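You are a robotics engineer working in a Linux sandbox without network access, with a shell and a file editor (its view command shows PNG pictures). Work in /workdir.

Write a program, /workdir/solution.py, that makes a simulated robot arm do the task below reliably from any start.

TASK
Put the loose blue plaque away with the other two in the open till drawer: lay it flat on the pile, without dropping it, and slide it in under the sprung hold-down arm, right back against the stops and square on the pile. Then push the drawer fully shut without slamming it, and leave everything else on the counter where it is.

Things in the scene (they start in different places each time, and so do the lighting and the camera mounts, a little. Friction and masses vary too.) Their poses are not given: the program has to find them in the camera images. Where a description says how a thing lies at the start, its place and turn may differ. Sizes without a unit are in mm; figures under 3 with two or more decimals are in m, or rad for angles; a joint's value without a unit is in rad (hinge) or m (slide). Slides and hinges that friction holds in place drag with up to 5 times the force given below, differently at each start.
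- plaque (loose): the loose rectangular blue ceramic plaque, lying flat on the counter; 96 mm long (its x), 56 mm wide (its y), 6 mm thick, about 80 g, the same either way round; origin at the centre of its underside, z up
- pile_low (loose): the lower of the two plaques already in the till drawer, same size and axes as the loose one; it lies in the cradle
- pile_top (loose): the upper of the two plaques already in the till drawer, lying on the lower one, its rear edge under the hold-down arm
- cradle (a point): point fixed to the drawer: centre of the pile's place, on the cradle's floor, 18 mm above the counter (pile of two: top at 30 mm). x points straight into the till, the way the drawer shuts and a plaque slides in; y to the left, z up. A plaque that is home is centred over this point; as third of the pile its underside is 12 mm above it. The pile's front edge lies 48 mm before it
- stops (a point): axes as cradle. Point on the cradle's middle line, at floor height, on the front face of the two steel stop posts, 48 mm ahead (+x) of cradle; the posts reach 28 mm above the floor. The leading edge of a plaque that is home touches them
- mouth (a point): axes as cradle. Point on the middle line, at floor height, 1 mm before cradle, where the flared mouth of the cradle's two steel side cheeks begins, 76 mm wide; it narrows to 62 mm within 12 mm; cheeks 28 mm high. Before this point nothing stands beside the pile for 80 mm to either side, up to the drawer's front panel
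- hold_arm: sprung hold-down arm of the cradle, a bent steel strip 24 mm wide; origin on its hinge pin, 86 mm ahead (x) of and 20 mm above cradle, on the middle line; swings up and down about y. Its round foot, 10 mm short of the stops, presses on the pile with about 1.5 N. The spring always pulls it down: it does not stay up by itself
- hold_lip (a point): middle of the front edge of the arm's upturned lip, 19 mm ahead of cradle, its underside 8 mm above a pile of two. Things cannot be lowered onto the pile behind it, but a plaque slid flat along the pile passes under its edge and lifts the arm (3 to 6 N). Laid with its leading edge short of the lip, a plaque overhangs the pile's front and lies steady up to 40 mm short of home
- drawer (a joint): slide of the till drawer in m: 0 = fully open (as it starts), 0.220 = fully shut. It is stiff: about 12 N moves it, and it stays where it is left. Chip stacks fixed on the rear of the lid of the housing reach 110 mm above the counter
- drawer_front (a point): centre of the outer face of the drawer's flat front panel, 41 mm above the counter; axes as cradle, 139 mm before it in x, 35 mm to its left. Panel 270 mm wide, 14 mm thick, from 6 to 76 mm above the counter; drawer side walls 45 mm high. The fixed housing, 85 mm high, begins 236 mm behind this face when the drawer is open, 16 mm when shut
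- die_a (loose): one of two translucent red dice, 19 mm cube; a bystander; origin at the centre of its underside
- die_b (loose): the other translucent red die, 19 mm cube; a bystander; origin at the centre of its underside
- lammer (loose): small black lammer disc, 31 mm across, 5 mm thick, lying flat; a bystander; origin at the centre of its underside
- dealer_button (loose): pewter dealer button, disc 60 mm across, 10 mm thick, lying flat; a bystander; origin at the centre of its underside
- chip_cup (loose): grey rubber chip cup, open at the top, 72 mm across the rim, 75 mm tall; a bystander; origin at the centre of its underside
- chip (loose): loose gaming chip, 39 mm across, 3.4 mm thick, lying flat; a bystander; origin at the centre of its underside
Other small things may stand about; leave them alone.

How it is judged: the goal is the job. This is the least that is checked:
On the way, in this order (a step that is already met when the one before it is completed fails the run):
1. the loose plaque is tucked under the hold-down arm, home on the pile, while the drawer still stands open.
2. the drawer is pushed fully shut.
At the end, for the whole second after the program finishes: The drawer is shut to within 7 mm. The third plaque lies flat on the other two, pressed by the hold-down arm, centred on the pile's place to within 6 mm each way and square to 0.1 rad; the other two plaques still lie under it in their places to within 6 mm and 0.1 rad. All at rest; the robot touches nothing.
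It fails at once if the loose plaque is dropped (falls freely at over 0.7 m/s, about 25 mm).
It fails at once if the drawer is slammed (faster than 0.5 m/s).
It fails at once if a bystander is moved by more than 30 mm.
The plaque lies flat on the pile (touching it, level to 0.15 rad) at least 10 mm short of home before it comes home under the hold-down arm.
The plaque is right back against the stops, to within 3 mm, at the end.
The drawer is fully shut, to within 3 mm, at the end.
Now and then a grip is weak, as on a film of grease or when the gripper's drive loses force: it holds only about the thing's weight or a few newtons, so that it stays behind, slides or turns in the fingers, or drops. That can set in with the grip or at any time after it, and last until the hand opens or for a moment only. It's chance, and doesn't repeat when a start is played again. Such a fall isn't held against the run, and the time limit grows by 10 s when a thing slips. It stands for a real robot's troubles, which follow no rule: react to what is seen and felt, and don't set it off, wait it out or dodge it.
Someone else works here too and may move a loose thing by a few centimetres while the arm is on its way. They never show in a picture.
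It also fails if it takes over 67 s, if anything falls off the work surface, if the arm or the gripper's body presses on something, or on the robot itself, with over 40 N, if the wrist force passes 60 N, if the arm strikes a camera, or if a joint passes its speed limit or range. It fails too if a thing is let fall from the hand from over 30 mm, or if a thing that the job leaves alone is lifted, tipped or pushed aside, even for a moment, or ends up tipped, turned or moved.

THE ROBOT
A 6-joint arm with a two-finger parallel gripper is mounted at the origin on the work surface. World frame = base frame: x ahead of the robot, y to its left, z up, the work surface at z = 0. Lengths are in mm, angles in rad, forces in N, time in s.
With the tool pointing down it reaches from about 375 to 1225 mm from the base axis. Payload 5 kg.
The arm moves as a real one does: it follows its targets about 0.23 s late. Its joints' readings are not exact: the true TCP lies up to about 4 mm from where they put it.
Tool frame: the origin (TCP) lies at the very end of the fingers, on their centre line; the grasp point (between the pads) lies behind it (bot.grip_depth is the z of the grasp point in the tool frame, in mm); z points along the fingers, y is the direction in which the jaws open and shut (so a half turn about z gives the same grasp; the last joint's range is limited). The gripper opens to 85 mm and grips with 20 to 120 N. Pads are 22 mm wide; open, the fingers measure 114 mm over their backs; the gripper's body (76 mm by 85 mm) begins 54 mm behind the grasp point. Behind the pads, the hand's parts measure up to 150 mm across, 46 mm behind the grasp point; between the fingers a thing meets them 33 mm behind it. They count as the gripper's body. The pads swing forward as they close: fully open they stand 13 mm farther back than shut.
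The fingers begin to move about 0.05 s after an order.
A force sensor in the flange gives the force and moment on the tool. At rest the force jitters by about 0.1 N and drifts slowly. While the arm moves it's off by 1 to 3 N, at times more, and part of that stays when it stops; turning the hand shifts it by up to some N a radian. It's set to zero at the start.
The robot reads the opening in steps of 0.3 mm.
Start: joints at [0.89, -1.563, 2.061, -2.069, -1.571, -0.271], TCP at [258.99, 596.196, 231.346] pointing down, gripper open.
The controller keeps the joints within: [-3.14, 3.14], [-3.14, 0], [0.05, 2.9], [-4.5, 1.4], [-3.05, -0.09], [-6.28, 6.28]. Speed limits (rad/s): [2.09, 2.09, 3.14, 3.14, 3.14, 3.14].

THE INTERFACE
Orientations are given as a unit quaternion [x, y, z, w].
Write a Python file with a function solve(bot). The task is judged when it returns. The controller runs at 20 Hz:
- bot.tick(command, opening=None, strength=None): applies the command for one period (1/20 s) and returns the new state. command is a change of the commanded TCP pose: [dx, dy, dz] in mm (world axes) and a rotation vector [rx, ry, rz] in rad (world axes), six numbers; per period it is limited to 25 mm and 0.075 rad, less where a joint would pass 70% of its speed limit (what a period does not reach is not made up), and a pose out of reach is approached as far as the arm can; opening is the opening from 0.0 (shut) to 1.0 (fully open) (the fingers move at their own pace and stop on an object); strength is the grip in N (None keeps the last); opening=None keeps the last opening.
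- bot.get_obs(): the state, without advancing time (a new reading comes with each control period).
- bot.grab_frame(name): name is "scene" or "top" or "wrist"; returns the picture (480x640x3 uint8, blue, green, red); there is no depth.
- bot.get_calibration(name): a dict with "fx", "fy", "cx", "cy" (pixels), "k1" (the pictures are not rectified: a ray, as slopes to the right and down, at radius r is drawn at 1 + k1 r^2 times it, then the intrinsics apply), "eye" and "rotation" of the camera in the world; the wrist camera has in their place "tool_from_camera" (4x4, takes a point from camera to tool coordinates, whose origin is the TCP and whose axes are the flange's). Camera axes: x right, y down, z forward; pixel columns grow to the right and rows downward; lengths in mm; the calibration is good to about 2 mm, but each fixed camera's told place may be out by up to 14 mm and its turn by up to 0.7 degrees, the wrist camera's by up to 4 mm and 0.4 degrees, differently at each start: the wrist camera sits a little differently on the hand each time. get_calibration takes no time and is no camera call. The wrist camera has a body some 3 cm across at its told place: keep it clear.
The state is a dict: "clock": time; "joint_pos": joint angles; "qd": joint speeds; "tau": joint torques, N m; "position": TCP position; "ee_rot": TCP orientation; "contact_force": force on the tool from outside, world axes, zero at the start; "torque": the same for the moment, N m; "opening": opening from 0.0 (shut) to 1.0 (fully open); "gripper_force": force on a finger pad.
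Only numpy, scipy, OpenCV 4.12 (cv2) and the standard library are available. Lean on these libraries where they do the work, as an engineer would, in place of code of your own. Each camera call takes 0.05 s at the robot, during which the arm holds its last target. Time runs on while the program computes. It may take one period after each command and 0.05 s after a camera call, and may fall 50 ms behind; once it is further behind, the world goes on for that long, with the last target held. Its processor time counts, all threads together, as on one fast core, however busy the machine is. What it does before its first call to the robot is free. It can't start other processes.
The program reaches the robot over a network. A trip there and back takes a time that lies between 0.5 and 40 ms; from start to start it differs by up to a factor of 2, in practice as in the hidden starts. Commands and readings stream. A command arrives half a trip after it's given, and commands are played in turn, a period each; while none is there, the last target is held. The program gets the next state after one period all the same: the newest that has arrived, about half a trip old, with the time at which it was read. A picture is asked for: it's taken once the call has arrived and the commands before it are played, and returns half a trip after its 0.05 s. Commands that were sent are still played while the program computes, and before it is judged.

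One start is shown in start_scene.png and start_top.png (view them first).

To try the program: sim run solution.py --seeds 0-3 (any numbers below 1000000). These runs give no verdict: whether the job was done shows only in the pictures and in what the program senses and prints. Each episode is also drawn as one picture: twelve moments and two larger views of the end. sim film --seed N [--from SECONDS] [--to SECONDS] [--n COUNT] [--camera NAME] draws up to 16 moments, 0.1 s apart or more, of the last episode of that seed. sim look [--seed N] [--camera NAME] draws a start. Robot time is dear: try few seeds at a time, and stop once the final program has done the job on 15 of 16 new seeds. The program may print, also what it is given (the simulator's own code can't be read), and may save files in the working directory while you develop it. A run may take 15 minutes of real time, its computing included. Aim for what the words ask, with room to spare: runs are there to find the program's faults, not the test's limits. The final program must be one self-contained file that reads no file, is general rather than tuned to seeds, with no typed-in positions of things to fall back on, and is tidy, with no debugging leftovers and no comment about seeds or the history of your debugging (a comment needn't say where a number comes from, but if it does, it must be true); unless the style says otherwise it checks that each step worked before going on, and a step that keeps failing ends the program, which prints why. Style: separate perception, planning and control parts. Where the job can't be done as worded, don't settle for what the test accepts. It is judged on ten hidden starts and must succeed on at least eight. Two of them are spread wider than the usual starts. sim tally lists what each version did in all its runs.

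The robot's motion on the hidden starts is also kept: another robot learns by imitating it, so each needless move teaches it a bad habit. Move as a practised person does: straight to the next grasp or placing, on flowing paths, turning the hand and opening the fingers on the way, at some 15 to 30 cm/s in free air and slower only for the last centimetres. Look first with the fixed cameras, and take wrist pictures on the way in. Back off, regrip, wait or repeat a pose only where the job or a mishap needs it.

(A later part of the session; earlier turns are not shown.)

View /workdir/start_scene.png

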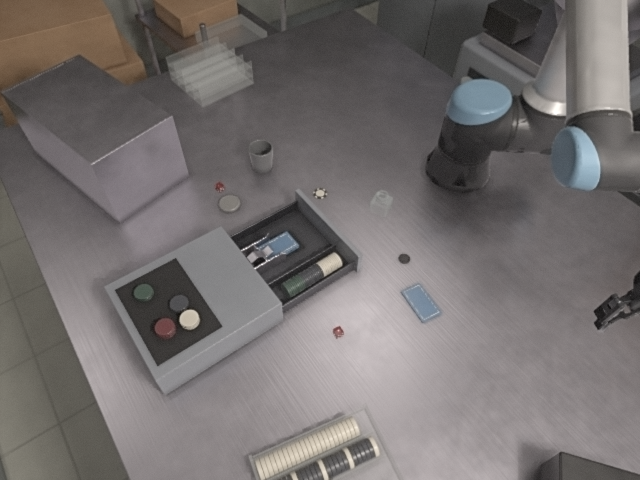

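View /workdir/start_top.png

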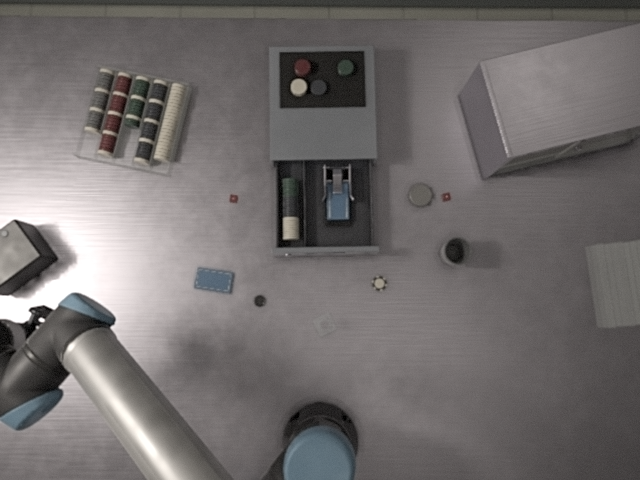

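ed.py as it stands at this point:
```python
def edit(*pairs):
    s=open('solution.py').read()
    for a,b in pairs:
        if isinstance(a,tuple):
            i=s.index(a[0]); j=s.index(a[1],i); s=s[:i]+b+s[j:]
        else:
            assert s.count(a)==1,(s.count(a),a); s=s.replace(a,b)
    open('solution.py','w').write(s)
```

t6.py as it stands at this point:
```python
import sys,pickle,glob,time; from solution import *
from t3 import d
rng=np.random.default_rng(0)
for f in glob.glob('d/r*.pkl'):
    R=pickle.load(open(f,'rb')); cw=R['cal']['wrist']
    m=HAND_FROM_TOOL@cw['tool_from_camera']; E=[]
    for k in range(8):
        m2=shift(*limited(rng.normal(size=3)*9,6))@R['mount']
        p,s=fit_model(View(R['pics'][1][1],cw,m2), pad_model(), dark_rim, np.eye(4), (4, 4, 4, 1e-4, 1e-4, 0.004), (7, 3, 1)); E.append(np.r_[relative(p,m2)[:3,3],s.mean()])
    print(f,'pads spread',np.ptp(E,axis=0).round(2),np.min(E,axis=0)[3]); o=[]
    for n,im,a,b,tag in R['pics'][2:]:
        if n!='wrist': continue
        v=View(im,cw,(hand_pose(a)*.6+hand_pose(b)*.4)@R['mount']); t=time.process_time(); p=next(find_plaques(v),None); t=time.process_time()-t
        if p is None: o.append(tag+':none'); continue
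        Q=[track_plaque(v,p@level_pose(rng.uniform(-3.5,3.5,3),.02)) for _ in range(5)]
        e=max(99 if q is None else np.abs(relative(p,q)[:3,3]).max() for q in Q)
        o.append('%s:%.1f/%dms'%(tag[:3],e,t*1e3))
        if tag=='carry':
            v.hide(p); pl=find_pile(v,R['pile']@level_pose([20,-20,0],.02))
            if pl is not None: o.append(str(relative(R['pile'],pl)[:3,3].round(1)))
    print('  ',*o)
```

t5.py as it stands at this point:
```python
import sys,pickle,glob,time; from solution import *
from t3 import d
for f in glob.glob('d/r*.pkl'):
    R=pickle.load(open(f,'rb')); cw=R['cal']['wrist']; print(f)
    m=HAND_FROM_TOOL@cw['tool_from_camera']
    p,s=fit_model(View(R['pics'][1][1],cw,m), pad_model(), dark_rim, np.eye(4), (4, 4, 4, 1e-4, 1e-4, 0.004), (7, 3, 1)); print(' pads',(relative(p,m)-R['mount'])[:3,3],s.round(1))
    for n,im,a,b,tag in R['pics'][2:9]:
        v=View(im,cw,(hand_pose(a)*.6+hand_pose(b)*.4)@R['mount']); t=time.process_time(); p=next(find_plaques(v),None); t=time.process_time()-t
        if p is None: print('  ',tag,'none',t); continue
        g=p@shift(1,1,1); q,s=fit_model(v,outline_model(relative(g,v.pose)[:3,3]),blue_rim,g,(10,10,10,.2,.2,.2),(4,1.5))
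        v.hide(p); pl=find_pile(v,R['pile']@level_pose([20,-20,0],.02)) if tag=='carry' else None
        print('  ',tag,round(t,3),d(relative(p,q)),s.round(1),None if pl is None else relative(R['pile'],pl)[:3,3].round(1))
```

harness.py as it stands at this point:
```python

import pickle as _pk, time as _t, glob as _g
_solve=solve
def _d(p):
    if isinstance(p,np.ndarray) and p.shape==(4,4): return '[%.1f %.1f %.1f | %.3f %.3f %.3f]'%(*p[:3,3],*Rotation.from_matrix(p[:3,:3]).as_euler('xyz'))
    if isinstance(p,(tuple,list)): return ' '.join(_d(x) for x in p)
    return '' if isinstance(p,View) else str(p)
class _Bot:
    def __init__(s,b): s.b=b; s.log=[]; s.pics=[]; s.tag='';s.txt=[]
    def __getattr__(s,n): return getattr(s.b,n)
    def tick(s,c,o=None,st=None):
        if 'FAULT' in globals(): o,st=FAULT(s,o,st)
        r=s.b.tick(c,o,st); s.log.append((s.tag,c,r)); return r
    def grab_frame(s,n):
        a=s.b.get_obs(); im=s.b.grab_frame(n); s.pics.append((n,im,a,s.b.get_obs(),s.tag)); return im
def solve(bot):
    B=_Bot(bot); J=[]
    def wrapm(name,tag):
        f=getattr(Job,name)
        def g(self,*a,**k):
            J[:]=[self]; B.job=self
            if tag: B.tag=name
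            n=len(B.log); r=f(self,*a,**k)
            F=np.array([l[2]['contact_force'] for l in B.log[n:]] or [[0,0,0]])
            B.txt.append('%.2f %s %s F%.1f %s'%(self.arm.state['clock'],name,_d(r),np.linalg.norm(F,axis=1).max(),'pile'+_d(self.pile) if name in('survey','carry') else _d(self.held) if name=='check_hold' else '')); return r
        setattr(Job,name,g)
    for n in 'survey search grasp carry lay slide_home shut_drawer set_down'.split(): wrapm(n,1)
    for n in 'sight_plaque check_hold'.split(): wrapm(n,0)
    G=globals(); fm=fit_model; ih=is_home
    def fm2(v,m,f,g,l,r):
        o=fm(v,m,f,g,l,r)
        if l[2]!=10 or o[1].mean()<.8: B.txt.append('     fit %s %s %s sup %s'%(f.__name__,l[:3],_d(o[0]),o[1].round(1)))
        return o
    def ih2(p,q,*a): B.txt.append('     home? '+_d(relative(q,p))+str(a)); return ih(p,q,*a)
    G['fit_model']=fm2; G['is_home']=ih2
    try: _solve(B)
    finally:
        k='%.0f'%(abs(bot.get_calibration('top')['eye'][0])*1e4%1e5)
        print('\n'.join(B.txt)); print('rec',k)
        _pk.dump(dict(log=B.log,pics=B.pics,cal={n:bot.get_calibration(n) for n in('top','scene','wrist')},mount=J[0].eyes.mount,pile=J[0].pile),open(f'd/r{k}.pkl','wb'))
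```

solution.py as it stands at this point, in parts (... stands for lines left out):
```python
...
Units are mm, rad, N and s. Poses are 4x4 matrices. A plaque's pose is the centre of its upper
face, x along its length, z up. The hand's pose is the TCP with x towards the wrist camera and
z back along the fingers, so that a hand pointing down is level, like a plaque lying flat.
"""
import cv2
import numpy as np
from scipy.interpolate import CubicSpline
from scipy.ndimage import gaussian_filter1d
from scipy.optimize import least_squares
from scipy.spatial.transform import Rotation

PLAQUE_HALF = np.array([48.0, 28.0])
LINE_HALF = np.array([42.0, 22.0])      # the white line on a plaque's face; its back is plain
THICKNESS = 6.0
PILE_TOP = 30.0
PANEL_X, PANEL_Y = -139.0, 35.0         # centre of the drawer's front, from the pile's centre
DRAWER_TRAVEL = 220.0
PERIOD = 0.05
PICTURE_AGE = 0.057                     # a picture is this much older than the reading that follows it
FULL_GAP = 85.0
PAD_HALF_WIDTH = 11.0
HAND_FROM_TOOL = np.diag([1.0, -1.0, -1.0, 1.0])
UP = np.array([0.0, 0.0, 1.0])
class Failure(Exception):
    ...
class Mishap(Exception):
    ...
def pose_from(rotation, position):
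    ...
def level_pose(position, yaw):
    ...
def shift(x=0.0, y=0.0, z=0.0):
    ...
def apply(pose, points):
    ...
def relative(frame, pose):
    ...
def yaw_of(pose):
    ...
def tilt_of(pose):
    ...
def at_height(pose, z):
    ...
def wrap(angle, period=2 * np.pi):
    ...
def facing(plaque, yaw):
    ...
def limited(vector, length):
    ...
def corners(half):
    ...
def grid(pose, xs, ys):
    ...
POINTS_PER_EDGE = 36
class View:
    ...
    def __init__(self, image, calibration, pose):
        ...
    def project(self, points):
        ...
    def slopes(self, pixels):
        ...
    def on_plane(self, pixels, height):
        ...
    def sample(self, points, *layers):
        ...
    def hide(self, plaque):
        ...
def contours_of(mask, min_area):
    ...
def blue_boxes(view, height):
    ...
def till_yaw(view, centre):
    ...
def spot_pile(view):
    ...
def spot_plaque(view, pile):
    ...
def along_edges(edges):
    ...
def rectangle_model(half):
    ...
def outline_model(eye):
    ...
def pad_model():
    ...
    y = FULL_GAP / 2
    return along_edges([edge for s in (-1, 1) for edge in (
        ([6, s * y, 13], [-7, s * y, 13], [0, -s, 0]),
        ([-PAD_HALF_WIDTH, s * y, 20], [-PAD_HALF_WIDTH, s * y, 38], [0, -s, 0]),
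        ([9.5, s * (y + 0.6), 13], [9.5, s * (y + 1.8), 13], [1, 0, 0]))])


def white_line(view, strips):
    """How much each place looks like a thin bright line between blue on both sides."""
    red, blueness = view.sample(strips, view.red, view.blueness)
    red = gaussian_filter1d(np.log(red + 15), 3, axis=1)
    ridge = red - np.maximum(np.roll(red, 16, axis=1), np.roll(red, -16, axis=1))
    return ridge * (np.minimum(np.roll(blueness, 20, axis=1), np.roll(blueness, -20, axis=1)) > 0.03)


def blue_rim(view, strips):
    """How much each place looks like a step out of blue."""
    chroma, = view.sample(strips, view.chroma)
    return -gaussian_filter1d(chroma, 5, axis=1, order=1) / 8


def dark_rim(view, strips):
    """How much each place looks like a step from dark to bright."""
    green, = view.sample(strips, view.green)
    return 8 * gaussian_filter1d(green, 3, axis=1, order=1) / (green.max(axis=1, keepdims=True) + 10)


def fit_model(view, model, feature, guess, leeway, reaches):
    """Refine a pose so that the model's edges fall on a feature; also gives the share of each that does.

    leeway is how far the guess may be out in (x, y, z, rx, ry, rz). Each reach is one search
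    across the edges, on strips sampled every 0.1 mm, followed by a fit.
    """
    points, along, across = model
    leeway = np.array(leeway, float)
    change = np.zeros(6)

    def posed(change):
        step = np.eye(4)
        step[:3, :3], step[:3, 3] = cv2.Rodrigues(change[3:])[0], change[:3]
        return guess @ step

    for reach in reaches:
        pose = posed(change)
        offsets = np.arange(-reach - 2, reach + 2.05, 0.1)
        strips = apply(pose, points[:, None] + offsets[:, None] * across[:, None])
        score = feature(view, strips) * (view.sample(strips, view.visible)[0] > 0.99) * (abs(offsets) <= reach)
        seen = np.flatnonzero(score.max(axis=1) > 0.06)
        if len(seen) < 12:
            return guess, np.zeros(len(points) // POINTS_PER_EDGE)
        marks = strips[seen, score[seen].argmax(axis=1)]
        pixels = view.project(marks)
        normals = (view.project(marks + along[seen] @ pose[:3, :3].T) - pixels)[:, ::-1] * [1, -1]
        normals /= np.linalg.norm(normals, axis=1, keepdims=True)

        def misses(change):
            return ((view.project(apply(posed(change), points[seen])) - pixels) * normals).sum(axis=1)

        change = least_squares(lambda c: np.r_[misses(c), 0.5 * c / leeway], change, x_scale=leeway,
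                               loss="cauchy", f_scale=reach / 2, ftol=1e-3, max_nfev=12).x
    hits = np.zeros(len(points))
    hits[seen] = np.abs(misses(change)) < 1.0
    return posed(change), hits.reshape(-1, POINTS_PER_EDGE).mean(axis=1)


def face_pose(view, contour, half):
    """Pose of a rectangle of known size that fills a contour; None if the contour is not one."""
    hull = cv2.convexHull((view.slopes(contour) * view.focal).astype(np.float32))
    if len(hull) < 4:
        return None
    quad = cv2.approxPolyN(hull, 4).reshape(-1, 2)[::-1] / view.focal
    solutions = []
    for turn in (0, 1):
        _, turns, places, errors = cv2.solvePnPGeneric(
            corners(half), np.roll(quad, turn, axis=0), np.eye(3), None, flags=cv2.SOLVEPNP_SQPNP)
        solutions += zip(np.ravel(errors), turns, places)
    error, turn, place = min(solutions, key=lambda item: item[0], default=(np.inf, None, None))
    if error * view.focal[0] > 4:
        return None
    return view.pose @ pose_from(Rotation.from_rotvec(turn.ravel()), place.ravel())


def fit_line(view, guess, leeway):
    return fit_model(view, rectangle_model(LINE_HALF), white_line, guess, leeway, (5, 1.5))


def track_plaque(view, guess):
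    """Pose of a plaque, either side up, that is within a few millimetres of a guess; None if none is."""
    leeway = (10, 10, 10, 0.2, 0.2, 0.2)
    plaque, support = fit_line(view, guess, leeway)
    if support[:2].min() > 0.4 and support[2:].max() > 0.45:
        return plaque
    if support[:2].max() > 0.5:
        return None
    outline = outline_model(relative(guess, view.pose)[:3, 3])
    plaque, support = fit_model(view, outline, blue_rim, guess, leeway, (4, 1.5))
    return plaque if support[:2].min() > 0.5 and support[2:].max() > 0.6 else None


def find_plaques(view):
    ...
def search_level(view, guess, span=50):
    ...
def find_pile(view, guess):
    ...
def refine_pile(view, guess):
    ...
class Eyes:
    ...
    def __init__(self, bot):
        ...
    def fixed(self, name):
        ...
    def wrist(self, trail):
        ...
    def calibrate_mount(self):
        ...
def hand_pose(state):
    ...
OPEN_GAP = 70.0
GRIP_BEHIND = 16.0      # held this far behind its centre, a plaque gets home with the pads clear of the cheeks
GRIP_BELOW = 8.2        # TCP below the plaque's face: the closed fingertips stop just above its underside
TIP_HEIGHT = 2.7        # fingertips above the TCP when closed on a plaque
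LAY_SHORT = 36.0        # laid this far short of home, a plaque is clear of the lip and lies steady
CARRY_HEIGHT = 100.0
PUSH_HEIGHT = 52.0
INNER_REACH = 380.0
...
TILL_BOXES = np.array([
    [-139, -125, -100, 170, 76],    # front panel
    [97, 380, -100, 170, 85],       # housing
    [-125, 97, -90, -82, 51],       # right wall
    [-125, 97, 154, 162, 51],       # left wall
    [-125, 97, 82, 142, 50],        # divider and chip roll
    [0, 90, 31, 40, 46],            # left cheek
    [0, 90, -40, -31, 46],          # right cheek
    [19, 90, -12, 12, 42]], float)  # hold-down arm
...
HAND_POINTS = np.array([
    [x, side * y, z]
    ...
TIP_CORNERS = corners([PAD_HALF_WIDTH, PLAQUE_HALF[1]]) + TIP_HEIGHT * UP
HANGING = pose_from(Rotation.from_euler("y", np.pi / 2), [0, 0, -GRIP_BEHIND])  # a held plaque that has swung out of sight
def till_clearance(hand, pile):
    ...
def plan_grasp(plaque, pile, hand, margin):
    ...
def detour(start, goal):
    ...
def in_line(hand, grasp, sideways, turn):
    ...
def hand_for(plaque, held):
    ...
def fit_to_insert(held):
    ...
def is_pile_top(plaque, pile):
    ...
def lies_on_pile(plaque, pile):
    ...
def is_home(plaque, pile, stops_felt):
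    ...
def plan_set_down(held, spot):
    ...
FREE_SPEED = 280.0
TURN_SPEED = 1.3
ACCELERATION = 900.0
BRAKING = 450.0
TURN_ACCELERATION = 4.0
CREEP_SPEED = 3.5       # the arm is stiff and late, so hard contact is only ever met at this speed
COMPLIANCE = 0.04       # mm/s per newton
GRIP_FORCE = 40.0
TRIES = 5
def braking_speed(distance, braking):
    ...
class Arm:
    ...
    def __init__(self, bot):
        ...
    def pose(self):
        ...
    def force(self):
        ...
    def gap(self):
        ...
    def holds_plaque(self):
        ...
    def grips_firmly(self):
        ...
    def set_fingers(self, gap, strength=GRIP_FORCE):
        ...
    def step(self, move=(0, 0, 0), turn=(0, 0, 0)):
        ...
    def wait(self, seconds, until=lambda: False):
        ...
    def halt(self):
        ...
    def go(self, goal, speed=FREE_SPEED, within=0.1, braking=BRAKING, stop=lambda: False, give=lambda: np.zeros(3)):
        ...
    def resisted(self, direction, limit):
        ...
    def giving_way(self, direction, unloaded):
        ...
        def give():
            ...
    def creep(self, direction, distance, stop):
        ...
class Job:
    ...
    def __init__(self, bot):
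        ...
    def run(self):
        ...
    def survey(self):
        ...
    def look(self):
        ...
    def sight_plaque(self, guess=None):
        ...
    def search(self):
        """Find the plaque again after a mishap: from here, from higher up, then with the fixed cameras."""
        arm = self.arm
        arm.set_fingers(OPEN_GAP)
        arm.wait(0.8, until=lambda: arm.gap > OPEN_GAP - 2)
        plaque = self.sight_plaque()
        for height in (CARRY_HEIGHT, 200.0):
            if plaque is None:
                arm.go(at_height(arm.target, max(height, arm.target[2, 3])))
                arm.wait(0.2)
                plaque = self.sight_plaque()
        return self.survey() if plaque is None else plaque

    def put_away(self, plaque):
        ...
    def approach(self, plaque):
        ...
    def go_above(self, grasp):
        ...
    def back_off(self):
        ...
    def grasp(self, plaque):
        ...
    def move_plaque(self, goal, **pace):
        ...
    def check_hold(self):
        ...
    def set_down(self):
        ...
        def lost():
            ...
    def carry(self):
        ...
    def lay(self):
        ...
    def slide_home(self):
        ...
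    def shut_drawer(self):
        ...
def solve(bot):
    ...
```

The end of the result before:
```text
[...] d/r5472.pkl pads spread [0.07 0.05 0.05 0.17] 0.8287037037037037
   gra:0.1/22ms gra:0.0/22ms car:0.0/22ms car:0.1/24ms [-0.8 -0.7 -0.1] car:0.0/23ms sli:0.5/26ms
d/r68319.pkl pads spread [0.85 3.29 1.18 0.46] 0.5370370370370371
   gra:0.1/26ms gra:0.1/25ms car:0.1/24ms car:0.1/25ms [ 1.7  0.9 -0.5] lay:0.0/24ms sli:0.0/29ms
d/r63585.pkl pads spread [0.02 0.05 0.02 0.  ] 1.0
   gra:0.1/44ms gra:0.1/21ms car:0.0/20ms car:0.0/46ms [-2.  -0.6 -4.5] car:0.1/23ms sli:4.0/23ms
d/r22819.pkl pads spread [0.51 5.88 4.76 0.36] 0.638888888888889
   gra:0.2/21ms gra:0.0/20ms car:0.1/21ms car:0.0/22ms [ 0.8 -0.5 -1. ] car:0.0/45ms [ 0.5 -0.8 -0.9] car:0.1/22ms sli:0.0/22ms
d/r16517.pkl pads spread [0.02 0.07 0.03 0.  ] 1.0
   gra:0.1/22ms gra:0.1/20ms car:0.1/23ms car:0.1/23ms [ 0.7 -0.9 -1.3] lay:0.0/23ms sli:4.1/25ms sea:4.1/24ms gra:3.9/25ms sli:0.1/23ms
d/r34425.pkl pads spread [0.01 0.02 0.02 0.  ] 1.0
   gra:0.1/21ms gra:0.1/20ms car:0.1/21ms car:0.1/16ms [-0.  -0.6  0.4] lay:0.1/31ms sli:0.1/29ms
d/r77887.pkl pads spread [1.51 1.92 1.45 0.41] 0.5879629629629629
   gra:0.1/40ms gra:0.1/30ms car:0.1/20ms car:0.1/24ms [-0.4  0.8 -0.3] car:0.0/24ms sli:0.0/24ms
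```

```bash
cd /workdir; python3 - <<'E'
from ed import edit
edit(
("import gaussian_filter1d","import gaussian_filter1d, maximum_filter1d"),
(("def white_line","def blue_rim"),'''def white_line(view, strips):
    """How much each place looks like a thin line, brighter and less blue than the blue on both sides."""
    red, chroma, blueness = view.sample(strips, view.red, view.chroma, view.blueness)

    def flanks(layer):
        return np.array([np.roll(layer, 17, axis=1), np.roll(layer, -17, axis=1)])

    red, chroma = gaussian_filter1d([np.log(red + 15), chroma], 3, axis=2)
    brighter = (red - flanks(red).max(axis=0)) * (flanks(blueness).min(axis=0) > 0.03)
    return np.maximum(brighter, 0) + (flanks(chroma).min(axis=0) - chroma) / 150


'''),
(("def fit_model","def face_pose"),'''def search_edges(view, model, feature, pose, reach):
    """Score a feature on strips across the model's edges, every 0.1 mm out to a reach.

    Gives the scores, the pixels they belong to, and each edge point's normal in the picture.
    """
    points, along, across = model
    offsets = np.arange(-reach - 2, reach + 2.05, 0.1)
    strips = apply(pose, points[:, None] + offsets[:, None] * across[:, None])
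    score = feature(view, strips) * (view.sample(strips, view.visible)[0] > 0.99) * (abs(offsets) <= reach)
    normals = (view.project(apply(pose, points + along)) - view.project(apply(pose, points)))[:, ::-1] * [1, -1]
    return score, view.project(strips), normals / np.linalg.norm(normals, axis=1, keepdims=True)


def best_shift(view, model, feature, guess, reach):
    """The shift of a guess, up to reach along each axis, that puts most of the model on the feature."""
    score, pixels, normals = search_edges(view, model, feature, guess, reach + 2)
    score = gaussian_filter1d(maximum_filter1d(np.clip(score, 0, 0.2), 9, axis=1), 2, axis=1)
    count, middle = score.shape[0], score.shape[1] // 2
    moved = view.project(apply(guess, model[0] + np.eye(3)[:, None])) - pixels[:, middle]
    samples_per_mm = (moved * normals).sum(axis=2) / ((pixels[:, middle + 1] - pixels[:, middle]) * normals).sum(axis=1)
    shifts = np.indices((2 * reach + 1,) * 3).reshape(3, -1).T - reach
    columns = np.clip((middle + 0.5 + shifts @ samples_per_mm).astype(int), 0, 2 * middle)
    merit = score[np.arange(count), columns].mean(axis=1) - 1e-4 * (shifts ** 2).sum(axis=1)
    return shifts[merit.argmax()]


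def fit_model(view, model, feature, guess, leeway, reach):
    """Refine a pose so that the model's edges fall on a feature; also gives the share of each that does.

    leeway is how far the guess is likely to be out in (x, y, z, rx, ry, rz), reach how far to search.
    """
    points, leeway = model[0], np.array(leeway, float)
    change = np.append(best_shift(view, model, feature, guess, reach), np.zeros(3))

    def posed(change):
        step = np.eye(4)
        step[:3, :3], step[:3, 3] = cv2.Rodrigues(change[3:])[0], change[:3]
        return guess @ step

    for tolerances in ((3.0, 1.5), (1.5, 0.6)):
        score, pixels, normals = search_edges(view, model, feature, posed(change), 1.5)
        seen, marks = score.max(axis=1) > 0.07, pixels[np.arange(len(points)), score.argmax(axis=1)]

        def misses(change):
            return ((view.project(apply(posed(change), points)) - marks) * normals).sum(axis=1)

        for tolerance in tolerances:
            weights = seen / np.hypot(1, misses(change) / tolerance)
            change = least_squares(lambda c: np.append(weights * misses(c), 0.5 * c / leeway), change,
                                   method="lm", x_scale=leeway, ftol=0.01).x
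    hits = seen & (np.abs(misses(change)) < 1.0)
    return posed(change), hits.reshape(-1, POINTS_PER_EDGE).mean(axis=1)


'''),
("leeway, (5, 1.5))","leeway, reach=5)"),("leeway, (4, 1.5))","leeway, reach=4)"),("(7, 3, 1))","reach=7)"),
)
E
sed -i 's/(7, 3, 1)/7/' t6.py; sed -i 's/(7, 3, 1)/7/; s/(4,1.5)/4/' t5.py; OMP_NUM_THREADS=1 python3 t6.py;  OMP_NUM_THREADS=1 python3 t5.py | grep -E "slide|lay"
```

```text
d/r56187.pkl pads spread [0.02 0.06 0.02 0.  ] 1.0
   gra:0.1/36ms gra:0.0/35ms car:0.1/37ms car:0.1/39ms lay:none lay:0.0/44ms sea:0.1/33ms gra:0.0/33ms car:0.0/33ms lay:none slide_home:none sea:0.0/51ms sea:0.0/34ms gra:0.0/89ms sli:0.0/59ms sea:0.0/58ms sea:0.1/33ms gra:0.1/38ms sli:0.0/47ms sea:0.0/50ms sea:0.0/38ms gra:0.0/32ms sli:0.0/45ms
d/r46384.pkl pads spread [0.02 0.03 0.02 0.  ] 1.0
   gra:0.0/33ms gra:0.0/32ms car:0.0/35ms car:0.0/34ms [ 0.6  0.5 -0.5] car:0.0/34ms sli:0.0/40ms
d/r5472.pkl pads spread [0.03 0.04 0.01 0.  ] 1.0
   gra:0.1/37ms gra:0.1/44ms car:0.1/44ms car:0.0/36ms [-0.7 -0.5  0.1] car:0.1/34ms sli:0.1/32ms
d/r68319.pkl pads spread [0.01 0.03 0.01 0.  ] 1.0
   gra:0.1/35ms gra:0.1/35ms car:0.0/36ms car:0.0/41ms [ 1.8  0.7 -0.3] lay:0.0/31ms sli:0.0/25ms
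d/r63585.pkl pads spread [0.02 0.04 0.03 0.  ] 1.0
   gra:0.1/57ms gra:0.1/39ms car:0.1/35ms car:0.0/94ms [-0.9  1.3 -0.1] car:0.0/44ms sli:0.1/33ms
d/r22819.pkl pads spread [0.02 0.02 0.04 0.  ] 1.0
   gra:0.0/31ms gra:0.1/31ms car:0.0/35ms car:0.0/31ms [ 0.9 -0.6 -0.9] car:0.1/108ms [ 0.6 -0.8 -0.8] car:0.0/22ms sli:0.0/28ms
d/r16517.pkl pads spread [0.01 0.04 0.04 0.  ] 1.0
   gra:0.1/39ms gra:0.1/37ms car:0.0/38ms car:0.0/37ms [ 1.5 -0.2  0.5] lay:0.0/38ms sli:0.0/37ms sea:0.0/45ms gra:0.0/36ms sli:0.1/40ms
d/r34425.pkl pads spread [0.01 0.05 0.02 0.  ] 1.0
   gra:0.1/34ms gra:0.1/32ms car:0.0/32ms car:0.0/35ms [-0.1 -0.6  0.4] lay:0.1/37ms sli:0.1/37ms
d/r77887.pkl pads spread [0.02 0.03 0.03 0.  ] 1.0
   gra:0.0/35ms gra:0.1/33ms car:0.0/32ms car:0.1/33ms [-0.4  0.9 -0. ] car:0.1/33ms sli:0.1/37ms
   lay none 0.05895667299999996
   lay 0.048 (array([ 0.33, -0.06,  0.94]), array([ 0.018, -0.002, -0.002])) [1.  0.9 0.5 0.4] None
   slide_home 0.033 (array([-1.25, -0.06, -0.61]), array([ 0.003, -0.017, -0.002])) [0.7 0.4 1.  0.1] None
   slide_home 0.038 (array([-0.03,  0.12, -0.04]), array([-0.022,  0.006,  0.002])) [0.9 1.  0.9 0.5] None
   lay 0.041 (array([-0.66, -0.16, -0.55]), array([ 0.006, -0.003, -0.002])) [0.9 0.4 1.  0.4] None
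   slide_home 0.057 (array([-1.25, -0.08, -1.07]), array([ 0.004, -0.008, -0.003])) [0.5 0.6 1.  0.1] None
   slide_home 0.033 (array([-1.91, -0.13, -0.96]), array([-0.015, -0.027,  0.009])) [1.  0.5 1.  0.4] None
   slide_home 0.034 (array([-0.97, -0.19, -1.29]), array([ 0.003,  0.003, -0.001])) [1.  0.3 1.  0.2] None
   lay 0.035 (array([-0.67,  0.16, -0.34]), array([ 0.003, -0.007, -0.004])) [0.4 0.8 1.  0. ] None
   slide_home 0.034 (array([-2.15,  0.47, -2.23]), array([ 0.009, -0.006, -0.005])) [0.4 1.  1.  0.2] None
   lay 0.032 (array([-1.14,  0.01, -0.22]), array([-0.004, -0.024,  0.002])) [0.8 0.7 1.  0.3] None
   slide_home 0.033 (array([-1.15,  0.07,  0.03]), array([ 0.002, -0.028, -0.001])) [0.6 0.9 1.  0. ] None
   slide_home 0.035 (array([-1.52, -0.03, -0.45]), array([-0.002, -0.03 ,  0.001])) [0.7 0.6 1.  0.3] None
```

```bash
cd /workdir; python3 - <<'E'
from ed import edit
edit(("OPEN_GAP - 2)\n        plaque = self.sight_plaque()\n","OPEN_GAP - 2)\n        plaque = self.sight_plaque(self.pile @ shift(z=THICKNESS) if self.pile_measured else None)\n"))
E
cat > flt.sh <<'E'
grep -vE "sight_plaque \[|dark_rim.*1. 1. 1. 1. 1. 1|carry None|drawn|^  printed" | cut -c1-200
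E
cat solution.py harness.py > dev.py; sim run dev.py --seeds 6,8,14,19 | sh flt.sh
cat > fault.py <<'E'
_F={}
def FAULT(s,o,st):
    if s.tag in('carry','lay') and _F.get('n',0)<3:
        j=s.job; k=int(abs(s.b.get_calibration('top')['eye'][0])*1e4%1e5+.5)
        if _F.get('n') or np.linalg.norm(j.arm.pose[:2,3]-(j.pile@shift(-52))[:2,3])<{63585:290,46384:130,77887:170,5472:45}[k]:
            _F['n']=_F.get('n',0)+1; return 60/85,st
    return o,st
E
cat solution.py harness.py fault.py > devf.py; sim run devf.py --seeds 1-4 | sh flt.sh
```

```text
seed 6: stopped at 0.16 s: the program stopped with an error, or used up its computing time (0.16 s)
  peaks (forces smoothed over 0.04 s; joint_speed as a share of its limit): {'wrist_N': 0.01, 'joint_speed': 0.0}
    Traceback (most recent call last):
      File "/workdir/dev.py", line 943, in solve
        try: _solve(B)
             ~~~~~~^^^
      File "/workdir/dev.py", line 904, in solve
        Job(bot).run()
        ~~~~~~~~~~~~^^
      File "/workdir/dev.py", line 652, in run
        if not any(self.eyes.calibrate_mount() for _ in range(3)):
               ~~~^^^^^^^^^^^^^^^^^^^^^^^^^^^^^^^^^^^^^^^^^^^^^^^
      File "/workdir/dev.py", line 652, in <genexpr>
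        if not any(self.eyes.calibrate_mount() for _ in range(3)):
                   ~~~~~~~~~~~~~~~~~~~~~~~~~^^
      File "/workdir/dev.py", line 405, in calibrate_mount
        pads, support = fit_model(view, pad_model(), dark_rim, np.eye(4), (4, 4, 4, 1e-4, 1e-4, 0.004), reach=7)
                        ~~~~~~~~~^^^^^^^^^^^^^^^^^^^^^^^^^^^^^^^^^^^^^^^^^^^^^^^^^^^^^^^^^^^^^^^^^^^^^^^^^^^^^^^
    TypeError: solve.<locals>.fm2() got an unexpected keyword argument 'reach'
    0.00 survey [531.2 -388.3 6.0 | 0.000 0.000 3.129] F0.0 pile[596.4 -112.0 30.0 | 0.000 0.000 -0.030]
    rec 56187
seed 8: stopped at 0.17 s: the program stopped with an error, or used up its computing time (0.17 s)
  peaks (forces smoothed over 0.04 s; joint_speed as a share of its limit): {'wrist_N': 0.01, 'joint_speed': 0.0}
    Traceback (most recent call last):
      File "/workdir/dev.py", line 943, in solve
        try: _solve(B)
             ~~~~~~^^^
      File "/workdir/dev.py", line 904, in solve
        Job(bot).run()
        ~~~~~~~~~~~~^^
      File "/workdir/dev.py", line 652, in run
        if not any(self.eyes.calibrate_mount() for _ in range(3)):
               ~~~^^^^^^^^^^^^^^^^^^^^^^^^^^^^^^^^^^^^^^^^^^^^^^^
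      File "/workdir/dev.py", line 652, in <genexpr>
        if not any(self.eyes.calibrate_mount() for _ in range(3)):
                   ~~~~~~~~~~~~~~~~~~~~~~~~~^^
      File "/workdir/dev.py", line 405, in calibrate_mount
        pads, support = fit_model(view, pad_model(), dark_rim, np.eye(4), (4, 4, 4, 1e-4, 1e-4, 0.004), reach=7)
                        ~~~~~~~~~^^^^^^^^^^^^^^^^^^^^^^^^^^^^^^^^^^^^^^^^^^^^^^^^^^^^^^^^^^^^^^^^^^^^^^^^^^^^^^^
    TypeError: solve.<locals>.fm2() got an unexpected keyword argument 'reach'
    0.00 survey [491.9 398.2 6.0 | 0.000 0.000 0.411] F0.0 pile[601.5 -89.9 30.0 | 0.000 0.000 0.079]
    rec 16517
seed 14: stopped at 0.15 s: the program stopped with an error, or used up its computing time (0.15 s)
  peaks (forces smoothed over 0.04 s; joint_speed as a share of its limit): {'wrist_N': 0.01, 'joint_speed': 0.0}
    Traceback (most recent call last):
      File "/workdir/dev.py", line 943, in solve
        try: _solve(B)
             ~~~~~~^^^
      File "/workdir/dev.py", line 904, in solve
        Job(bot).run()
        ~~~~~~~~~~~~^^
      File "/workdir/dev.py", line 652, in run
        if not any(self.eyes.calibrate_mount() for _ in range(3)):
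               ~~~^^^^^^^^^^^^^^^^^^^^^^^^^^^^^^^^^^^^^^^^^^^^^^^
      File "/workdir/dev.py", line 652, in <genexpr>
        if not any(self.eyes.calibrate_mount() for _ in range(3)):
                   ~~~~~~~~~~~~~~~~~~~~~~~~~^^
      File "/workdir/dev.py", line 405, in calibrate_mount
        pads, support = fit_model(view, pad_model(), dark_rim, np.eye(4), (4, 4, 4, 1e-4, 1e-4, 0.004), reach=7)
                        ~~~~~~~~~^^^^^^^^^^^^^^^^^^^^^^^^^^^^^^^^^^^^^^^^^^^^^^^^^^^^^^^^^^^^^^^^^^^^^^^^^^^^^^^
    TypeError: solve.<locals>.fm2() got an unexpected keyword argument 'reach'
    0.00 survey [585.5 353.8 6.0 | 0.000 0.000 0.235] F0.0 pile[619.1 -106.0 30.0 | 0.000 0.000 0.111]
    rec 13821
seed 19: stopped at 0.18 s: the program stopped with an error, or used up its computing time (0.18 s)
  peaks (forces smoothed over 0.04 s; joint_speed as a share of its limit): {'wrist_N': 0.01, 'joint_speed': 0.0}
    Traceback (most recent call last):
      File "/workdir/dev.py", line 943, in solve
        try: _solve(B)
             ~~~~~~^^^
      File "/workdir/dev.py", line 904, in solve
        Job(bot).run()
        ~~~~~~~~~~~~^^
      File "/workdir/dev.py", line 652, in run
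        if not any(self.eyes.calibrate_mount() for _ in range(3)):
               ~~~^^^^^^^^^^^^^^^^^^^^^^^^^^^^^^^^^^^^^^^^^^^^^^^
      File "/workdir/dev.py", line 652, in <genexpr>
        if not any(self.eyes.calibrate_mount() for _ in range(3)):
                   ~~~~~~~~~~~~~~~~~~~~~~~~~^^
      File "/workdir/dev.py", line 405, in calibrate_mount
        pads, support = fit_model(view, pad_model(), dark_rim, np.eye(4), (4, 4, 4, 1e-4, 1e-4, 0.004), reach=7)
                        ~~~~~~~~~^^^^^^^^^^^^^^^^^^^^^^^^^^^^^^^^^^^^^^^^^^^^^^^^^^^^^^^^^^^^^^^^^^^^^^^^^^^^^^^
    TypeError: solve.<locals>.fm2() got an unexpected keyword argument 'reach'
    0.00 survey [379.5 419.5 6.0 | 0.000 0.000 0.810] F0.0 pile[525.6 159.0 30.0 | 0.000 0.000 -0.125]
    rec 83953
4 run
seed 1: stopped at 0.18 s: the program stopped with an error, or used up its computing time (0.18 s)
  peaks (forces smoothed over 0.04 s; joint_speed as a share of its limit): {'wrist_N': 0.01, 'joint_speed': 0.0}
    Traceback (most recent call last):
      File "/workdir/devf.py", line 943, in solve
        try: _solve(B)
             ~~~~~~^^^
      File "/workdir/devf.py", line 904, in solve
        Job(bot).run()
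        ~~~~~~~~~~~~^^
      File "/workdir/devf.py", line 652, in run
        if not any(self.eyes.calibrate_mount() for _ in range(3)):
               ~~~^^^^^^^^^^^^^^^^^^^^^^^^^^^^^^^^^^^^^^^^^^^^^^^
      File "/workdir/devf.py", line 652, in <genexpr>
        if not any(self.eyes.calibrate_mount() for _ in range(3)):
                   ~~~~~~~~~~~~~~~~~~~~~~~~~^^
      File "/workdir/devf.py", line 405, in calibrate_mount
        pads, support = fit_model(view, pad_model(), dark_rim, np.eye(4), (4, 4, 4, 1e-4, 1e-4, 0.004), reach=7)
                        ~~~~~~~~~^^^^^^^^^^^^^^^^^^^^^^^^^^^^^^^^^^^^^^^^^^^^^^^^^^^^^^^^^^^^^^^^^^^^^^^^^^^^^^^
    TypeError: solve.<locals>.fm2() got an unexpected keyword argument 'reach'
    0.00 survey [348.7 442.4 6.0 | 0.000 0.000 1.213] F0.0 pile[558.6 65.7 30.0 | 0.000 0.000 0.136]
    rec 63585
seed 2: stopped at 0.16 s: the program stopped with an error, or used up its computing time (0.16 s)
  peaks (forces smoothed over 0.04 s; joint_speed as a share of its limit): {'wrist_N': 0.01, 'joint_speed': 0.0}
    Traceback (most recent call last):
      File "/workdir/devf.py", line 943, in solve
        try: _solve(B)
             ~~~~~~^^^
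      File "/workdir/devf.py", line 904, in solve
        Job(bot).run()
        ~~~~~~~~~~~~^^
      File "/workdir/devf.py", line 652, in run
        if not any(self.eyes.calibrate_mount() for _ in range(3)):
               ~~~^^^^^^^^^^^^^^^^^^^^^^^^^^^^^^^^^^^^^^^^^^^^^^^
      File "/workdir/devf.py", line 652, in <genexpr>
        if not any(self.eyes.calibrate_mount() for _ in range(3)):
                   ~~~~~~~~~~~~~~~~~~~~~~~~~^^
      File "/workdir/devf.py", line 405, in calibrate_mount
        pads, support = fit_model(view, pad_model(), dark_rim, np.eye(4), (4, 4, 4, 1e-4, 1e-4, 0.004), reach=7)
                        ~~~~~~~~~^^^^^^^^^^^^^^^^^^^^^^^^^^^^^^^^^^^^^^^^^^^^^^^^^^^^^^^^^^^^^^^^^^^^^^^^^^^^^^^
    TypeError: solve.<locals>.fm2() got an unexpected keyword argument 'reach'
    0.00 survey [411.6 -429.9 6.0 | 0.000 0.000 1.337] F0.0 pile[572.8 49.8 30.0 | 0.000 0.000 -0.128]
    rec 46384
seed 3: stopped at 0.16 s: the program stopped with an error, or used up its computing time (0.16 s)
  peaks (forces smoothed over 0.04 s; joint_speed as a share of its limit): {'wrist_N': 0.01, 'joint_speed': 0.0}
    Traceback (most recent call last):
      File "/workdir/devf.py", line 943, in solve
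        try: _solve(B)
             ~~~~~~^^^
      File "/workdir/devf.py", line 904, in solve
        Job(bot).run()
        ~~~~~~~~~~~~^^
      File "/workdir/devf.py", line 652, in run
        if not any(self.eyes.calibrate_mount() for _ in range(3)):
               ~~~^^^^^^^^^^^^^^^^^^^^^^^^^^^^^^^^^^^^^^^^^^^^^^^
      File "/workdir/devf.py", line 652, in <genexpr>
        if not any(self.eyes.calibrate_mount() for _ in range(3)):
                   ~~~~~~~~~~~~~~~~~~~~~~~~~^^
      File "/workdir/devf.py", line 405, in calibrate_mount
        pads, support = fit_model(view, pad_model(), dark_rim, np.eye(4), (4, 4, 4, 1e-4, 1e-4, 0.004), reach=7)
                        ~~~~~~~~~^^^^^^^^^^^^^^^^^^^^^^^^^^^^^^^^^^^^^^^^^^^^^^^^^^^^^^^^^^^^^^^^^^^^^^^^^^^^^^^
    TypeError: solve.<locals>.fm2() got an unexpected keyword argument 'reach'
    0.00 survey [427.8 318.6 6.0 | 0.000 0.000 2.064] F0.0 pile[616.1 -131.3 30.0 | 0.000 0.000 0.024]
    rec 77887
seed 4: stopped at 0.16 s: the program stopped with an error, or used up its computing time (0.16 s)
  peaks (forces smoothed over 0.04 s; joint_speed as a share of its limit): {'wrist_N': 0.01, 'joint_speed': 0.0}
    Traceback (most recent call last):
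      File "/workdir/devf.py", line 943, in solve
        try: _solve(B)
             ~~~~~~^^^
      File "/workdir/devf.py", line 904, in solve
        Job(bot).run()
        ~~~~~~~~~~~~^^
      File "/workdir/devf.py", line 652, in run
        if not any(self.eyes.calibrate_mount() for _ in range(3)):
               ~~~^^^^^^^^^^^^^^^^^^^^^^^^^^^^^^^^^^^^^^^^^^^^^^^
      File "/workdir/devf.py", line 652, in <genexpr>
        if not any(self.eyes.calibrate_mount() for _ in range(3)):
                   ~~~~~~~~~~~~~~~~~~~~~~~~~^^
      File "/workdir/devf.py", line 405, in calibrate_mount
        pads, support = fit_model(view, pad_model(), dark_rim, np.eye(4), (4, 4, 4, 1e-4, 1e-4, 0.004), reach=7)
                        ~~~~~~~~~^^^^^^^^^^^^^^^^^^^^^^^^^^^^^^^^^^^^^^^^^^^^^^^^^^^^^^^^^^^^^^^^^^^^^^^^^^^^^^^
    TypeError: solve.<locals>.fm2() got an unexpected keyword argument 'reach'
    0.00 survey [560.0 440.6 6.0 | 0.000 0.000 2.097] F0.0 pile[604.8 58.4 30.0 | 0.000 0.000 -0.134]
    rec 5472
4 run
```

```bash
cd /workdir; sed -i 's/def fm2(v,m,f,g,l,r):/def fm2(v,m,f,g,l,reach):/; s/o=fm(v,m,f,g,l,r)/o=fm(v,m,f,g,l,reach)/' harness.py; cat solution.py harness.py > dev.py; sim run dev.py --seeds 6,8,19 | sh flt.sh;  cat solution.py harness.py fault.py > devf.py; sim run devf.py --seeds 1 | sh flt.sh
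```

```text
seed 6: ran (21.88 s, 0.05 s of it while the program computed)
  peaks (forces smoothed over 0.04 s; joint_speed as a share of its limit): {'wrist_N': 35.61, 'joint_speed': 0.34}
    6.6 s: the plaque slipped out of the fingers
    The plaque is home and the drawer is shut.
    0.00 survey [531.2 -388.3 6.0 | 0.000 0.000 3.129] F0.0 pile[596.4 -112.0 30.0 | 0.000 0.000 -0.030]
    6.16 grasp [534.2 -382.8 7.3 | 0.002 0.001 -0.008] F26.4 
    6.91 search [533.5 -382.6 6.9 | 0.004 0.002 -0.010] F4.6 
    8.07 grasp [533.5 -382.6 6.9 | 0.003 0.000 -0.010] F25.9 
    8.47 check_hold  F0.0 [16.0 -0.0 7.4 | 0.002 0.002 -0.001]
    9.80 check_hold  F0.0 [16.0 -0.0 7.5 | 0.002 0.001 -0.001]
         fit white_line (10, 10, 3) [601.4 -109.8 30.5 | 0.000 -0.000 -0.030] sup [1.  1.  1.  0.4]
    10.98 check_hold  F0.0 [16.1 -0.0 7.6 | 0.000 -0.000 -0.000]
         fit white_line (2, 5, 2) [600.8 -108.7 31.1 | 0.000 -0.000 -0.030] sup [0.4 0.4 0.  0.4]
    12.42 lay None F9.9 
         fit white_line (10, 10, 10) [601.8 -108.8 36.7 | -0.001 -0.000 -0.032] sup [1.  0.9 0.5 0.4]
         home? [0.9 -0.1 5.6 | -0.001 -0.000 -0.002]()
    14.42 slide_home None F17.0 
    20.55 shut_drawer None F36.7 
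    rec 56187
seed 8: ran (19.88 s)
  peaks (forces smoothed over 0.04 s; joint_speed as a share of its limit): {'wrist_N': 33.06, 'joint_speed': 0.26}; upsets: ['plaque was moved 16 mm at 1.3 s']
    The plaque is home and the drawer is shut.
    0.00 survey [491.9 398.2 6.0 | 0.000 0.000 0.411] F0.0 pile[601.5 -89.9 30.0 | 0.000 0.000 0.079]
    3.67 grasp [500.5 422.7 7.0 | -0.008 -0.001 0.389] F25.1 
    4.07 check_hold  F0.0 [16.0 -0.0 7.2 | -0.007 0.001 0.004]
    6.25 check_hold  F0.0 [16.1 -0.0 7.3 | -0.008 -0.000 0.005]
         fit white_line (10, 10, 3) [603.3 -77.1 31.2 | -0.001 -0.000 0.075] sup [1.  1.  1.  0.4]
    7.28 check_hold  F0.0 [16.1 0.0 7.3 | -0.009 0.000 0.005]
         fit white_line (2, 5, 2) [601.9 -77.6 30.9 | -0.001 0.000 0.075] sup [0.4 0.4 0.  0.5]
    8.72 lay None F8.8 
         home? [3.8 -0.1 5.9 | -0.007 -0.003 0.001]()
    11.52 slide_home None F17.5 
    18.55 shut_drawer None F38.2 
    rec 16517
seed 19: ran (19.82 s)
  peaks (forces smoothed over 0.04 s; joint_speed as a share of its limit): {'wrist_N': 34.63, 'joint_speed': 0.49}
    The plaque is home and the drawer is shut.
    0.00 survey [379.5 419.5 6.0 | 0.000 0.000 0.810] F0.0 pile[525.6 159.0 30.0 | 0.000 0.000 -0.125]
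         fit white_line (10, 10, 10) [349.4 411.8 61.0 | -0.127 0.316 0.686] sup [0.9 0.  0.  0.8]
    4.60 grasp [369.2 410.6 5.8 | -0.002 -0.002 -2.374] F24.8 
    5.05 check_hold  F0.0 [15.8 0.2 8.2 | -0.001 -0.000 0.001]
    7.24 check_hold  F0.0 [15.8 0.0 8.1 | 0.000 -0.001 -0.000]
         fit white_line (10, 10, 3) [516.0 146.9 30.6 | -0.002 -0.002 -0.134] sup [1.  1.  1.  0.2]
    8.43 check_hold  F0.0 [15.8 0.0 8.1 | -0.000 -0.000 -0.000]
         fit white_line (2, 5, 2) [515.7 146.8 30.4 | -0.002 -0.002 -0.136] sup [0.4 0.4 0.  0.4]
    9.88 lay None F11.1 
         home? [1.8 0.0 5.9 | 0.001 -0.005 0.001]()
    12.13 slide_home None F18.8 
    18.48 shut_drawer None F35.2 
    rec 83953
3 run
seed 1: ran (26.31 s)
  peaks (forces smoothed over 0.04 s; joint_speed as a share of its limit): {'wrist_N': 34.31, 'joint_speed': 0.46}
    5.1 s: the plaque slipped out of the fingers
    The plaque is home and the drawer is shut.
    0.00 survey [348.7 442.4 6.0 | 0.000 0.000 1.213] F0.0 pile[558.6 65.7 30.0 | 0.000 0.000 0.136]
    3.35 grasp [361.7 425.5 6.8 | -0.005 0.001 1.238] F22.3 
    3.75 check_hold  F0.0 [16.0 0.0 7.2 | 0.001 0.002 -0.000]
    5.45 search [448.2 264.1 6.5 | -0.001 0.002 -2.598] F3.3 
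    10.28 grasp [447.6 264.5 6.9 | -0.000 0.003 -2.597] F23.9 
    10.68 check_hold  F0.0 [28.1 -0.0 7.1 | 0.001 0.008 -0.001]
    13.33 check_hold  F0.0 [27.9 -0.0 7.0 | 0.004 0.009 -0.001]
         fit white_line (10, 10, 3) [574.6 47.3 30.7 | 0.000 -0.000 0.125] sup [0.8 0.8 1.  0. ]
    14.57 check_hold  F0.0 [27.9 -0.0 7.0 | 0.003 0.009 -0.001]
         fit white_line (2, 5, 2) [574.6 47.3 30.6 | 0.000 -0.000 0.128] sup [0.3 0.3 0.  0. ]
    15.97 lay None F7.2 
         home? [2.6 -0.1 6.1 | 0.000 -0.002 -0.000]()
    18.43 slide_home None F22.3 
    24.97 shut_drawer None F39.7 
    rec 63585
1 run
```

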